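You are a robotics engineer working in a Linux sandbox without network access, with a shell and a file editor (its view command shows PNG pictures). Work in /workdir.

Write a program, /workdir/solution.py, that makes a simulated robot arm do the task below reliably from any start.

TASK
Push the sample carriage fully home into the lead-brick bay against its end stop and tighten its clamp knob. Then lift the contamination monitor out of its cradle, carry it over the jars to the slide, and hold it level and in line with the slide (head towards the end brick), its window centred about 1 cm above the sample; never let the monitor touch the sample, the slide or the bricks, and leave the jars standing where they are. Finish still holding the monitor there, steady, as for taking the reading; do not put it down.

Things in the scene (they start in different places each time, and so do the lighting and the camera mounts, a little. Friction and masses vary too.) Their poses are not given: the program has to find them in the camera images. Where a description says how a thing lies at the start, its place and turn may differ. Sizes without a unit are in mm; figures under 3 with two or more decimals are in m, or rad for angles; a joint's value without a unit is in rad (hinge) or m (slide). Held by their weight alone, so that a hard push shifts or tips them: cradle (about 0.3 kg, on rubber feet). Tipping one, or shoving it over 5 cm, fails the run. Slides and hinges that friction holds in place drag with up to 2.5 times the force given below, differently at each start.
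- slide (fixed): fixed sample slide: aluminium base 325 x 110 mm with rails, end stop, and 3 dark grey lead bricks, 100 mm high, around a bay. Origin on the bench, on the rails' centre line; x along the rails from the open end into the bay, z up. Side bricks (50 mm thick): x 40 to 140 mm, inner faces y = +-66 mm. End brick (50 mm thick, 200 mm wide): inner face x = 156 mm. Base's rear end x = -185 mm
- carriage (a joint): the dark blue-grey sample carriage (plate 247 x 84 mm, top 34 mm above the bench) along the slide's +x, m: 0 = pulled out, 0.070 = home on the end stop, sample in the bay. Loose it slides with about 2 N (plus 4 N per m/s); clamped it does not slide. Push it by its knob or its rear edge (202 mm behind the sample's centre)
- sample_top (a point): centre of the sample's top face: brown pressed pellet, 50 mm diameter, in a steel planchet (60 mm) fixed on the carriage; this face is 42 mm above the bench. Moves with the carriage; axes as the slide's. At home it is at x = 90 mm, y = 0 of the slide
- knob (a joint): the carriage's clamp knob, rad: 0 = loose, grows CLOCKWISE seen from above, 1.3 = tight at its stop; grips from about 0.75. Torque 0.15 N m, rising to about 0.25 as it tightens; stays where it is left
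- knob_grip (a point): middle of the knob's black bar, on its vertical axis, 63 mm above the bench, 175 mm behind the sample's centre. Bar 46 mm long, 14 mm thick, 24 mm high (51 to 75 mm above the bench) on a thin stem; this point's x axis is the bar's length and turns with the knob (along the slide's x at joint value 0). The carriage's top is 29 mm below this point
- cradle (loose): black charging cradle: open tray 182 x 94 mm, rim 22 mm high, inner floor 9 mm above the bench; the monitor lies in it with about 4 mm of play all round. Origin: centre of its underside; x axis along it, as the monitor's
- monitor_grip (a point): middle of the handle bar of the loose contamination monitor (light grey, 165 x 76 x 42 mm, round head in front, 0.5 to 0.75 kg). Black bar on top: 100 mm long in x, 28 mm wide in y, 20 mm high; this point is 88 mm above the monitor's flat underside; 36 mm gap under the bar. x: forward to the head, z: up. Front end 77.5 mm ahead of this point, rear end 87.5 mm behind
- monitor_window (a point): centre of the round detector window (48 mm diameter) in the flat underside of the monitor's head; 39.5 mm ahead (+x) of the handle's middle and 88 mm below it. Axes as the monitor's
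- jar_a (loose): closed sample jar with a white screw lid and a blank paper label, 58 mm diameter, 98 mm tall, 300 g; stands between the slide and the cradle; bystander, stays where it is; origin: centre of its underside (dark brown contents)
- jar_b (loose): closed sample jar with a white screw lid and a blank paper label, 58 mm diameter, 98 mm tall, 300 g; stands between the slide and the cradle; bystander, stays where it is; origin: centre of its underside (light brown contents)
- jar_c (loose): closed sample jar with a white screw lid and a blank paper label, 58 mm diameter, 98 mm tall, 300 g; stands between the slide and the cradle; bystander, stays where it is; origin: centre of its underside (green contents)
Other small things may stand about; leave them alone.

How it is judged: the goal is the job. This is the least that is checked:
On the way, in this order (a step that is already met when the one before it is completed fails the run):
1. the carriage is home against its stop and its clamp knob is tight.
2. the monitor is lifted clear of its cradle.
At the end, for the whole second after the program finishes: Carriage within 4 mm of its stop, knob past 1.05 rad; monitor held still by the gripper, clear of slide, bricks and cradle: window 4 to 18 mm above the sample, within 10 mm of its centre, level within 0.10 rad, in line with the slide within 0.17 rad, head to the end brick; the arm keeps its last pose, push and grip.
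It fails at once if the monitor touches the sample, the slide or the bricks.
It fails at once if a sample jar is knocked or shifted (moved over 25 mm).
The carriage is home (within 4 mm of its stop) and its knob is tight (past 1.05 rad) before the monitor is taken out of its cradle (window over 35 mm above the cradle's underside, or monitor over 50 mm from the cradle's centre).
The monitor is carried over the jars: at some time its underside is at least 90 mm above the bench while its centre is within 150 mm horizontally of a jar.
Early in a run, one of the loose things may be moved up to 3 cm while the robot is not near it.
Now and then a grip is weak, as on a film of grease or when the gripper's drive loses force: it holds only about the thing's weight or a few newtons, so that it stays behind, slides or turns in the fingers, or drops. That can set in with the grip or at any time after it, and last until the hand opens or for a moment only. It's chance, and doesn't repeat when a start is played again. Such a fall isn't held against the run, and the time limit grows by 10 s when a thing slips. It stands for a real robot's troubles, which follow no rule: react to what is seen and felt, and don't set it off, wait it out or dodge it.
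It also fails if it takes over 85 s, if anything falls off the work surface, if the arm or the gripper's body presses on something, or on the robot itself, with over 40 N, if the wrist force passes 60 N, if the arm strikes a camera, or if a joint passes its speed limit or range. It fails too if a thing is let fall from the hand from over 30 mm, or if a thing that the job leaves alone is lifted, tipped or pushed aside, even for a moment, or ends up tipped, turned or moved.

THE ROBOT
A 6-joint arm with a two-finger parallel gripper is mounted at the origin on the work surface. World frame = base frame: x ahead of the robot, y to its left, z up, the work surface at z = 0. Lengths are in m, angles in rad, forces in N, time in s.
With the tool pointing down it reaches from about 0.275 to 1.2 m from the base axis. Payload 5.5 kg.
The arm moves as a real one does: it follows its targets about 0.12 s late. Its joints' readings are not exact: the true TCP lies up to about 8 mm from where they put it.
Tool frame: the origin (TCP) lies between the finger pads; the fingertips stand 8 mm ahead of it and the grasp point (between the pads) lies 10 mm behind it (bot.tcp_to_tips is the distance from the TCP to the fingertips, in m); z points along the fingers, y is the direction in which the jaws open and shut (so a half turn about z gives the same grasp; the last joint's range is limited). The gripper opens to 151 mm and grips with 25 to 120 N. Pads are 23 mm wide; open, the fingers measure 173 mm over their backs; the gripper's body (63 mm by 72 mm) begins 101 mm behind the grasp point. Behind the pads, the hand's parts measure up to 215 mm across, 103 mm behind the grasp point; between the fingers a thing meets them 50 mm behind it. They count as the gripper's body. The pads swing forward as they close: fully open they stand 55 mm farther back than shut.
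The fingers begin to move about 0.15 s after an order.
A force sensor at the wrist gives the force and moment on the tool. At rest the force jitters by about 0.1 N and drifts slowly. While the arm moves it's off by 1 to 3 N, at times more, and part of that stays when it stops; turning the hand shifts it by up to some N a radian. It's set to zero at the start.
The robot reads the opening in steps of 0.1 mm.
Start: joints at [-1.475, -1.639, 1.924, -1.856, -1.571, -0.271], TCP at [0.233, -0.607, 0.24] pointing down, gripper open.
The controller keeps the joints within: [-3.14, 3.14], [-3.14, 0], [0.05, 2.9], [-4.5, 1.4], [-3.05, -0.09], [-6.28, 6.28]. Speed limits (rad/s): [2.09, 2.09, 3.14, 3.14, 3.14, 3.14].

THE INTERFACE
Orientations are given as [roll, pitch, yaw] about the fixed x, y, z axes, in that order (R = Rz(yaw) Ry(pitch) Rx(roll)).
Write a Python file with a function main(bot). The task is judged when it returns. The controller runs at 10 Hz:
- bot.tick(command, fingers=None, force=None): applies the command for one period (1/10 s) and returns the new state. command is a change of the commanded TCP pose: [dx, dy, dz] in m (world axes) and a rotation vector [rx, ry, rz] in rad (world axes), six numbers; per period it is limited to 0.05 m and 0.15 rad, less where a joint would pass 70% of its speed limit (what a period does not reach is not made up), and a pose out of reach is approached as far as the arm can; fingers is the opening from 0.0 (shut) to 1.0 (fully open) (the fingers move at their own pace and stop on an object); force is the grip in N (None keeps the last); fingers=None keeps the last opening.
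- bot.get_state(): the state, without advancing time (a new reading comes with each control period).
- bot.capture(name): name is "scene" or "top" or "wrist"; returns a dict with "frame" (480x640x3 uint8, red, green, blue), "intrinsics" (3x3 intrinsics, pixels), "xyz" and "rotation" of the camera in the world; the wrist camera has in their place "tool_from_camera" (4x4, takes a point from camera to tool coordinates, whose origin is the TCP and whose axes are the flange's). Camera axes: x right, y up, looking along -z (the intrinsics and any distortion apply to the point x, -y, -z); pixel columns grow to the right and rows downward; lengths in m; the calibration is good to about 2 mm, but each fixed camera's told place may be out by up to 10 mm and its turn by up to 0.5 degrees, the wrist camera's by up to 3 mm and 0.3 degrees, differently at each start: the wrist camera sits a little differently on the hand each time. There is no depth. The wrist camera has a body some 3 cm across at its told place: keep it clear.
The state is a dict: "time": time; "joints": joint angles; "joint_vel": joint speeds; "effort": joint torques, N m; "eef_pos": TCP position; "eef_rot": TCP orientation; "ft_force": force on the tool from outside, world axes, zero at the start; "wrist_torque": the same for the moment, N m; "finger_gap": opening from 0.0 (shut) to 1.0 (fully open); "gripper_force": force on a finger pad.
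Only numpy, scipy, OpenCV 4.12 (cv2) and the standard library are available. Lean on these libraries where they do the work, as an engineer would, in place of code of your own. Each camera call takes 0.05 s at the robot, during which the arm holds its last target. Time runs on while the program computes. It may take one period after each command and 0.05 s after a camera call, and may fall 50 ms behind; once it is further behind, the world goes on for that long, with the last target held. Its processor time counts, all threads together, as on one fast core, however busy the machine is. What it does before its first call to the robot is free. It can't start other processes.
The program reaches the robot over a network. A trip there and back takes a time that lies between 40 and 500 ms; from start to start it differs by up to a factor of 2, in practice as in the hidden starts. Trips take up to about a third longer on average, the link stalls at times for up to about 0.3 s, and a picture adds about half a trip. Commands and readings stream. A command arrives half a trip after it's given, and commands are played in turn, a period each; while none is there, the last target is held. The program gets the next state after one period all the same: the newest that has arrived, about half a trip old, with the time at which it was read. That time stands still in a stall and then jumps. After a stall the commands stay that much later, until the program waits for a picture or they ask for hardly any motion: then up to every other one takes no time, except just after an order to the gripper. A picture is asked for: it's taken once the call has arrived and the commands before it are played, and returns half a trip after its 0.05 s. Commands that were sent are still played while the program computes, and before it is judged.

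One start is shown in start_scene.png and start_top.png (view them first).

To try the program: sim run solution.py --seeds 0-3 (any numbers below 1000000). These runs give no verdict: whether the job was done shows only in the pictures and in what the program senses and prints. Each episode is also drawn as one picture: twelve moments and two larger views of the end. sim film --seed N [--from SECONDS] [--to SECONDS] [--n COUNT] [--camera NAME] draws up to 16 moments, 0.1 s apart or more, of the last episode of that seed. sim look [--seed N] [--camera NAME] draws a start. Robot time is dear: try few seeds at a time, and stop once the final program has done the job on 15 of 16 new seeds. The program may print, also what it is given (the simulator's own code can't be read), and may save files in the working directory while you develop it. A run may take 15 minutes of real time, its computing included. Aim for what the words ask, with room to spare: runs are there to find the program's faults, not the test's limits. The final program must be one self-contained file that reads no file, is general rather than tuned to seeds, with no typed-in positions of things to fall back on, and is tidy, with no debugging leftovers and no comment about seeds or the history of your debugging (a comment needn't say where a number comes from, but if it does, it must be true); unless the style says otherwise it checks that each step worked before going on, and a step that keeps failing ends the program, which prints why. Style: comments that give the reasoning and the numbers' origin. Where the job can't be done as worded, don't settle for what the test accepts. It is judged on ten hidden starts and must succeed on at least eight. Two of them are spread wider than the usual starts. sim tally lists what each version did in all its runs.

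View /workdir/start_scene.png

View /workdir/start_top.png

```bash
cd /workdir; ls -la; sim --help; sim run --help; sim look --help; sim film --help; nproc; python3 -V; python3 -c "import scipy,numpy;print(scipy.__version__,numpy.__version__)"; pip list 2>/dev/null
```

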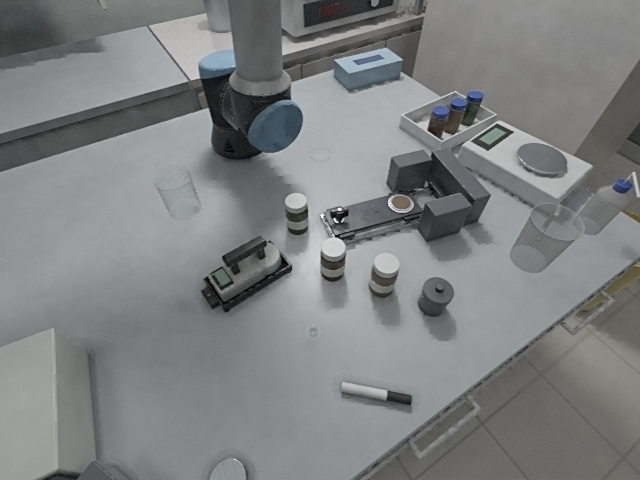

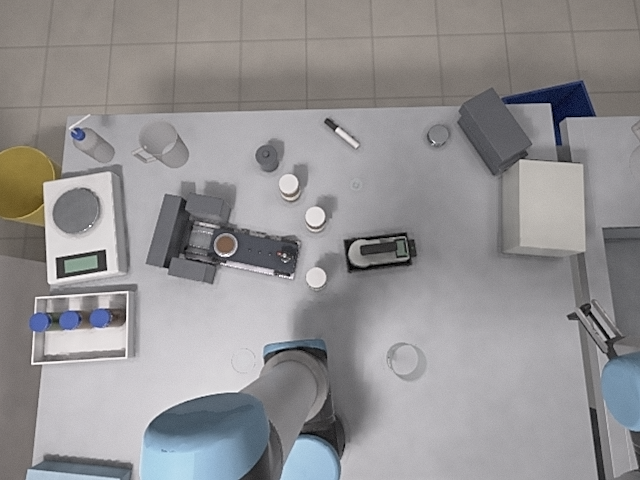

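```text
total 784
drwxr-xr-x  3 agent agent   4096 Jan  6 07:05 .
drwxr-xr-x 23 root  root    4096 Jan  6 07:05 ..
drwxr-xr-x  2 agent agent   4096 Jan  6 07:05 pics
-rw-r--r--  1 agent agent 379475 Jan  1  1970 start_scene.png
-rw-r--r--  1 agent agent 408055 Jan  1  1970 start_top.png
usage: sim [-h] {run,look,film,tally} ...

positional arguments:
  {run,look,film,tally}

options:
  -h, --help            show this help message and exit
usage: sim run [-h] [--seeds SEEDS] [--film] program

positional arguments:
  program

options:
  -h, --help     show this help message and exit
  --seeds SEEDS
  --film
usage: sim look [-h] [--seed SEED] [--camera CAMERA]

options:
  -h, --help       show this help message and exit
  --seed SEED
  --camera CAMERA
usage: sim film [-h] [--seed SEED] [--from START] [--to STOP] [--n N]
                [--camera CAMERA]

options:
  -h, --help       show this help message and exit
  --seed SEED
  --from START
  --to STOP
  --n N
  --camera CAMERA
4
Python 3.13.15
1.16.1 2.3.5
```

```bash
cd /workdir; for s in 0 1 2 3 4 5 6 7 8 9 10 11; do sim look --seed $s --camera top; done; sim look --seed 0 --camera wrist; sim look --seed 0; ls -la pics; sim tally
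```

```text
picture: /workdir/pics/look_1.png
picture: /workdir/pics/look_2.png
picture: /workdir/pics/look_3.png
picture: /workdir/pics/look_4.png
picture: /workdir/pics/look_5.png
picture: /workdir/pics/look_6.png
picture: /workdir/pics/look_7.png
picture: /workdir/pics/look_8.png
picture: /workdir/pics/look_9.png
picture: /workdir/pics/look_10.png
picture: /workdir/pics/look_11.png
picture: /workdir/pics/look_12.png
picture: /workdir/pics/look_13.png
picture: /workdir/pics/look_14.png
total 5516
drwxr-xr-x 2 agent agent   4096 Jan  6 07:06 .
drwxr-xr-x 3 agent agent   4096 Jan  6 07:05 ..
-rw-r--r-- 1 agent agent 407692 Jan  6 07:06 look_1.png
-rw-r--r-- 1 agent agent 407439 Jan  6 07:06 look_10.png
-rw-r--r-- 1 agent agent 405040 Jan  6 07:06 look_11.png
-rw-r--r-- 1 agent agent 406189 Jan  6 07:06 look_12.png
-rw-r--r-- 1 agent agent 362713 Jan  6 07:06 look_13.png
-rw-r--r-- 1 agent agent 378041 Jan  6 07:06 look_14.png
-rw-r--r-- 1 agent agent 400365 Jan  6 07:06 look_2.png
-rw-r--r-- 1 agent agent 405059 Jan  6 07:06 look_3.png
-rw-r--r-- 1 agent agent 404545 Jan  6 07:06 look_4.png
-rw-r--r-- 1 agent agent 410673 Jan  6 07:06 look_5.png
-rw-r--r-- 1 agent agent 405758 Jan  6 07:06 look_6.png
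-rw-r--r-- 1 agent agent 402577 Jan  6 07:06 look_7.png
-rw-r--r-- 1 agent agent 410874 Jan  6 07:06 look_8.png
-rw-r--r-- 1 agent agent 403631 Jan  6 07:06 look_9.png
no runs yet
```

```bash
cd /workdir; cat > mont.py <<'E'
import cv2,sys,numpy as np
out=sys.argv[1]; n=int(sys.argv[2]); ims=[cv2.imread(f) for f in sys.argv[3:]]
while len(ims)%n: ims.append(ims[0]*0)
cv2.imwrite(out,np.vstack([np.hstack(ims[i:i+n]) for i in range(0,len(ims),n)]))
E
python3 mont.py m.png 3 pics/look_{1..12}.png
```

View /workdir/m.png

View /workdir/pics/look_13.png

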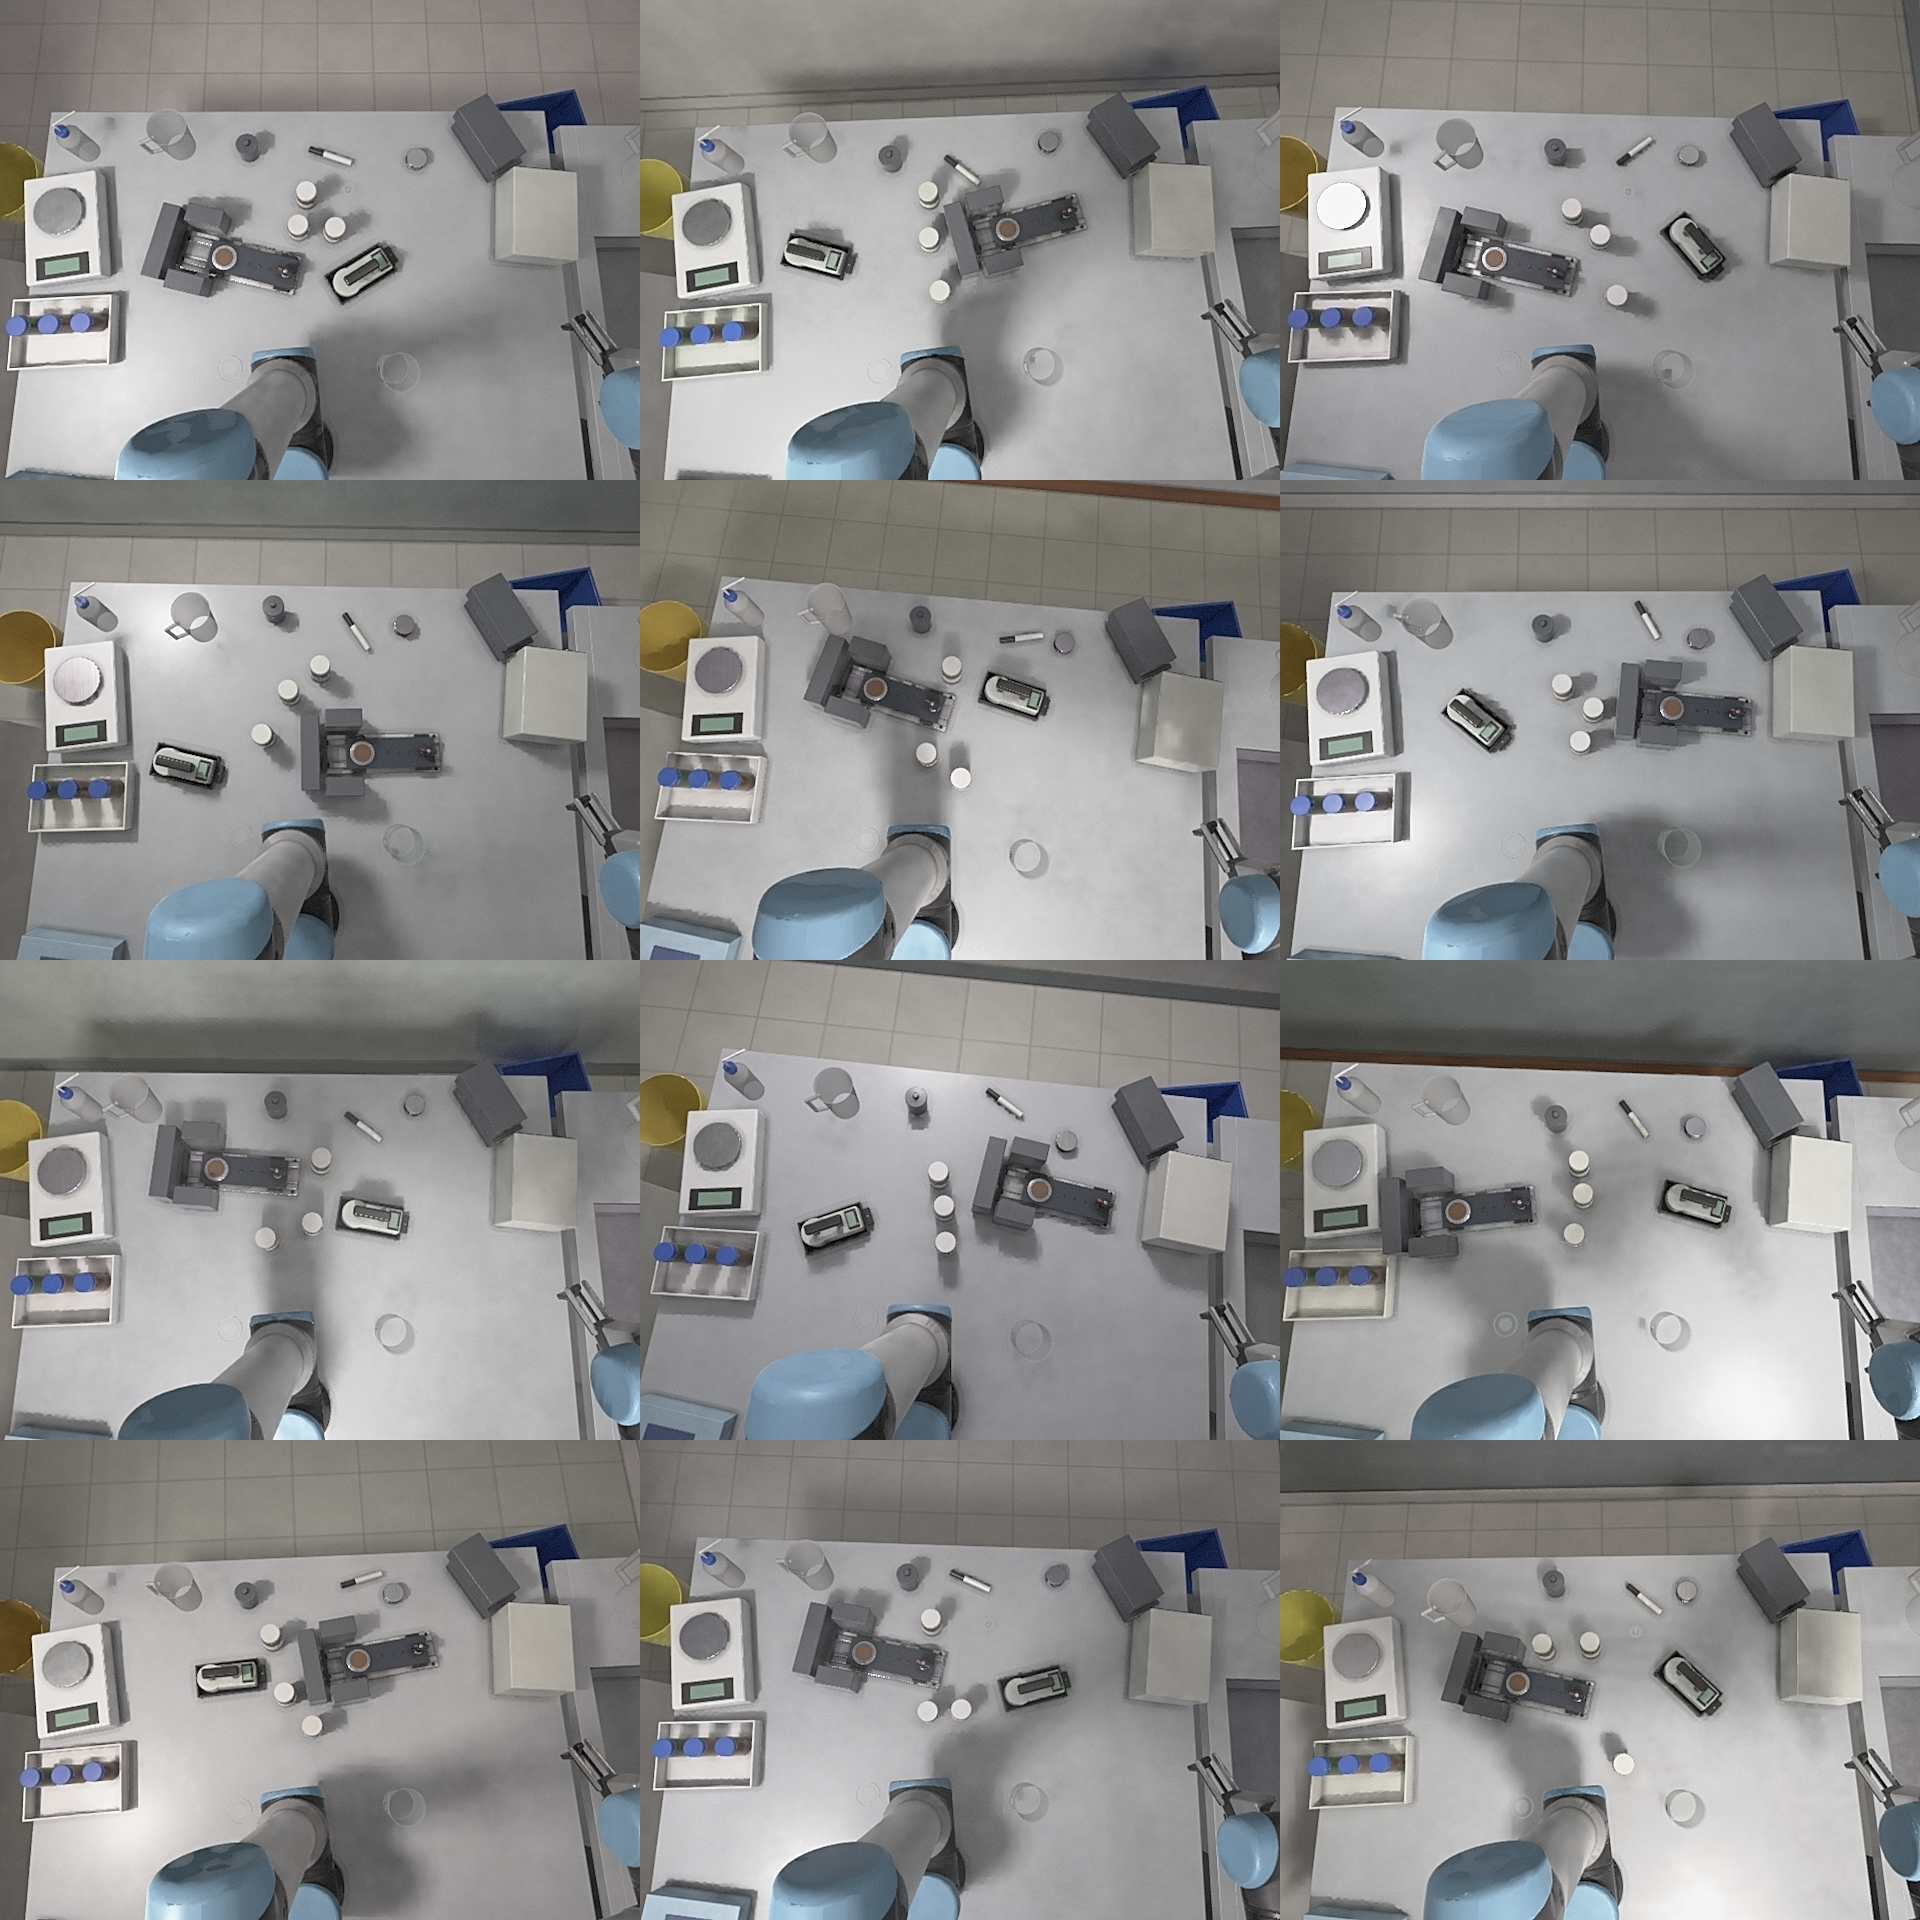

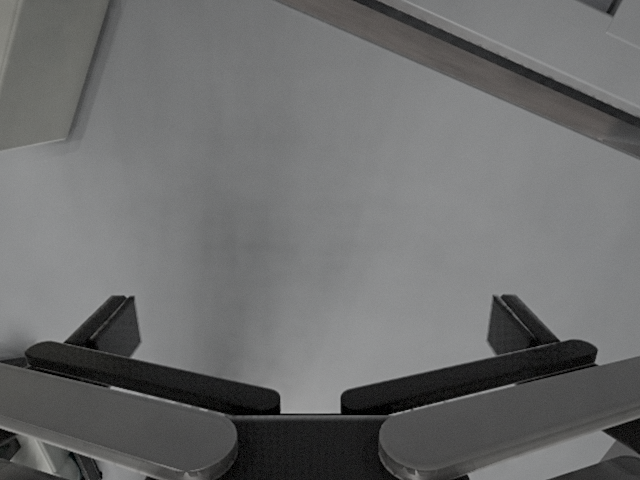

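```bash
cd /workdir; mkdir -p d; cat > probe.py <<'E'
import numpy as np, pickle
def main(bot):
    np.set_printoptions(precision=4,suppress=True)
    print(bot.get_state(), bot.tcp_to_tips, [a for a in dir(bot) if a[0]!='_'])
    o={}
    for n in ("top","scene","wrist"):
        c=bot.capture(n); o[n]=c
        print(n,{k:v for k,v in c.items() if k!='frame'}, bot.get_state()['time'])
    pickle.dump(o,open('d/probe.pkl','wb'))
    for i in range(25):
        s=bot.tick([0,0,0.01 if i<5 else 0,0,0,0],fingers=0.0)
        print(round(s['time'],2),s['eef_pos'],s['finger_gap'],s['gripper_force'],s['ft_force'])
    o['w2']=bot.capture('wrist')
    pickle.dump(o,open('d/probe.pkl','wb'))
E
sim run probe.py --seeds 0; ls d pics
```

```text
seed 0: ran (4.31 s)
  peaks (forces smoothed over 0.04 s; joint_speed as a share of its limit): {'wrist_N': 1.27, 'joint_speed': 0.06}
  printed:
    {'time': 0.0, 'joints': array([-1.475 , -1.6387,  1.9243, -1.8563, -1.5708, -0.2711]), 'joint_vel': array([ 0.0016, -0.001 , -0.0042, -0.0017, -0.0036,  0.    ]), 'effort': array([  0.0062, -40.2905, -47.2131,  -4.5296,   0.0071,   0.0029]), 'eef_pos': array([ 0.2331, -0.6067,  0.24  ]), 'eef_rot': array([-3.1416,  0.    , -1.204 ]), 'ft_force': array([0., 0., 0.]), 'wrist_torque': array([-0.0001, -0.0012,  0.0007]), 'gripper_force': 0.0, 'finger_gap': 1.0001591511936339} 0.008 ['MotionError', 'capture', 'get_state', 'tcp_to_tips', 'tick']
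    top {'intrinsics': array([[427.8611,   0.    , 315.8561],
           [  0.    , 427.8611, 231.9169],
           [  0.    ,   0.    ,   1.    ]]), 'xyz': array([ 0.3426, -0.0479,  1.2063]), 'rotation': array([ 0.1946, -0.0014, -1.5809])} 0.1
    scene {'intrinsics': array([[355.0312,   0.    , 318.8789],
           [  0.    , 355.0312, 237.4178],
           [  0.    ,   0.    ,   1.    ]]), 'xyz': array([ 0.9358, -0.2834,  0.7191]), 'rotation': array([ 0.6242, -0.004 ,  1.0115])} 0.225
    wrist {'intrinsics': array([[437.4548,   0.    , 321.9151],
           [  0.    , 437.4548, 245.8623],
           [  0.    ,   0.    ,   1.    ]]), 'tool_from_camera': array([[-0.0005,  0.941 ,  0.3384,  0.0916],
           [ 1.    ,  0.0008, -0.0009,  0.004 ],
           [-0.0011,  0.3384, -0.941 , -0.2156],
           [ 0.    ,  0.    ,  0.    ,  1.    ]])} 0.35
    0.45 [ 0.2331 -0.6068  0.2401] 1.0001591511936339 0.0 [ 0.191  -0.1263 -0.4037]
    0.55 [ 0.2331 -0.6065  0.244 ] 1.0001591511936339 0.0 [-0.1827  0.3335 -1.8936]
    0.65 [ 0.2331 -0.6067  0.2528] 0.9406366047745359 0.0 [-0.3407  0.9813 -0.0927]
    0.75 [ 0.2331 -0.6068  0.2627] 0.8504509283819629 0.0 [-1.2962 -0.6734  0.5376]
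    0.85 [ 0.2331 -0.6068  0.2728] 0.7377188328912467 0.0 [ 0.0989 -0.8576  0.0724]
    0.95 [ 0.2331 -0.6068  0.2827] 0.6060477453580903 0.0 [-0.507  -0.6613 -0.0665]
    1.05 [ 0.2331 -0.607   0.2888] 0.4897082228116711 0.0 [-0.107  -0.0108  0.7801]
    1.15 [ 0.2331 -0.6069  0.2899] 0.383289124668435 0.0 [ 0.0834  0.0675 -0.224 ]
    1.25 [ 0.2331 -0.6068  0.29  ] 0.2777718832891247 0.0 [-0.0523  0.0159 -0.3415]
    1.35 [ 0.2331 -0.6068  0.29  ] 0.1713527851458886 0.0 [ 0.0956 -0.1513 -0.1319]
    1.45 [ 0.2331 -0.6068  0.29  ] 0.06493368700265252 0.0 [-0.042   0.0157 -0.0334]
    1.55 [ 0.2331 -0.6068  0.29  ] 0.0 0.0 [ 0.0774 -0.0469 -0.1401]
    1.65 [ 0.2331 -0.6068  0.29  ] 0.0 0.0 [ 0.01    0.2213 -0.0741]
    1.75 [ 0.2331 -0.6068  0.29  ] 0.0 0.0 [ 0.2762  0.0536 -0.2493]
    1.85 [ 0.2331 -0.6068  0.29  ] 0.0 0.0 [ 0.1549  0.2848 -0.1909]
    1.95 [ 0.2331 -0.6068  0.29  ] -0.0 0.0 [0.1564 0.1013 0.0048]
    2.05 [ 0.2331 -0.6068  0.29  ] 0.0 0.0 [-0.0059 -0.1347 -0.2654]
    2.15 [ 0.2331 -0.6068  0.29  ] 0.0 0.0 [ 0.0369  0.0719 -0.2534]
    2.25 [ 0.2331 -0.6068  0.29  ] -0.0 0.0 [-0.0747  0.1316 -0.1785]
    2.35 [ 0.2331 -0.6068  0.29  ] 0.0 0.0 [ 0.05   -0.0673  0.098 ]
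    2.45 [ 0.2331 -0.6068  0.29  ] -0.0 0.0 [-0.0223  0.1531 -0.1532]
    2.55 [ 0.2331 -0.6068  0.29  ] 0.0 0.0 [ 0.0383 -0.0135 -0.2408]
    2.65 [ 0.2331 -0.6068  0.29  ] 0.0 0.0 [ 0.1834  0.0725 -0.2044]
    2.75 [ 0.2332 -0.6068  0.29  ] 0.0 0.0 [-0.1431  0.0517 -0.0859]
    2.85 [ 0.2331 -0.6068  0.29  ] -0.0 0.0 [-0.086   0.0084 -0.1473]
seed 0 drawn, picture: /workdir/pics/film_1_0.png
1 run
d:
probe.pkl

pics:
film_1_0.png
look_1.png
look_10.png
look_11.png
look_12.png
look_13.png
look_14.png
look_2.png
look_3.png
look_4.png
look_5.png
look_6.png
look_7.png
look_8.png
look_9.png
```

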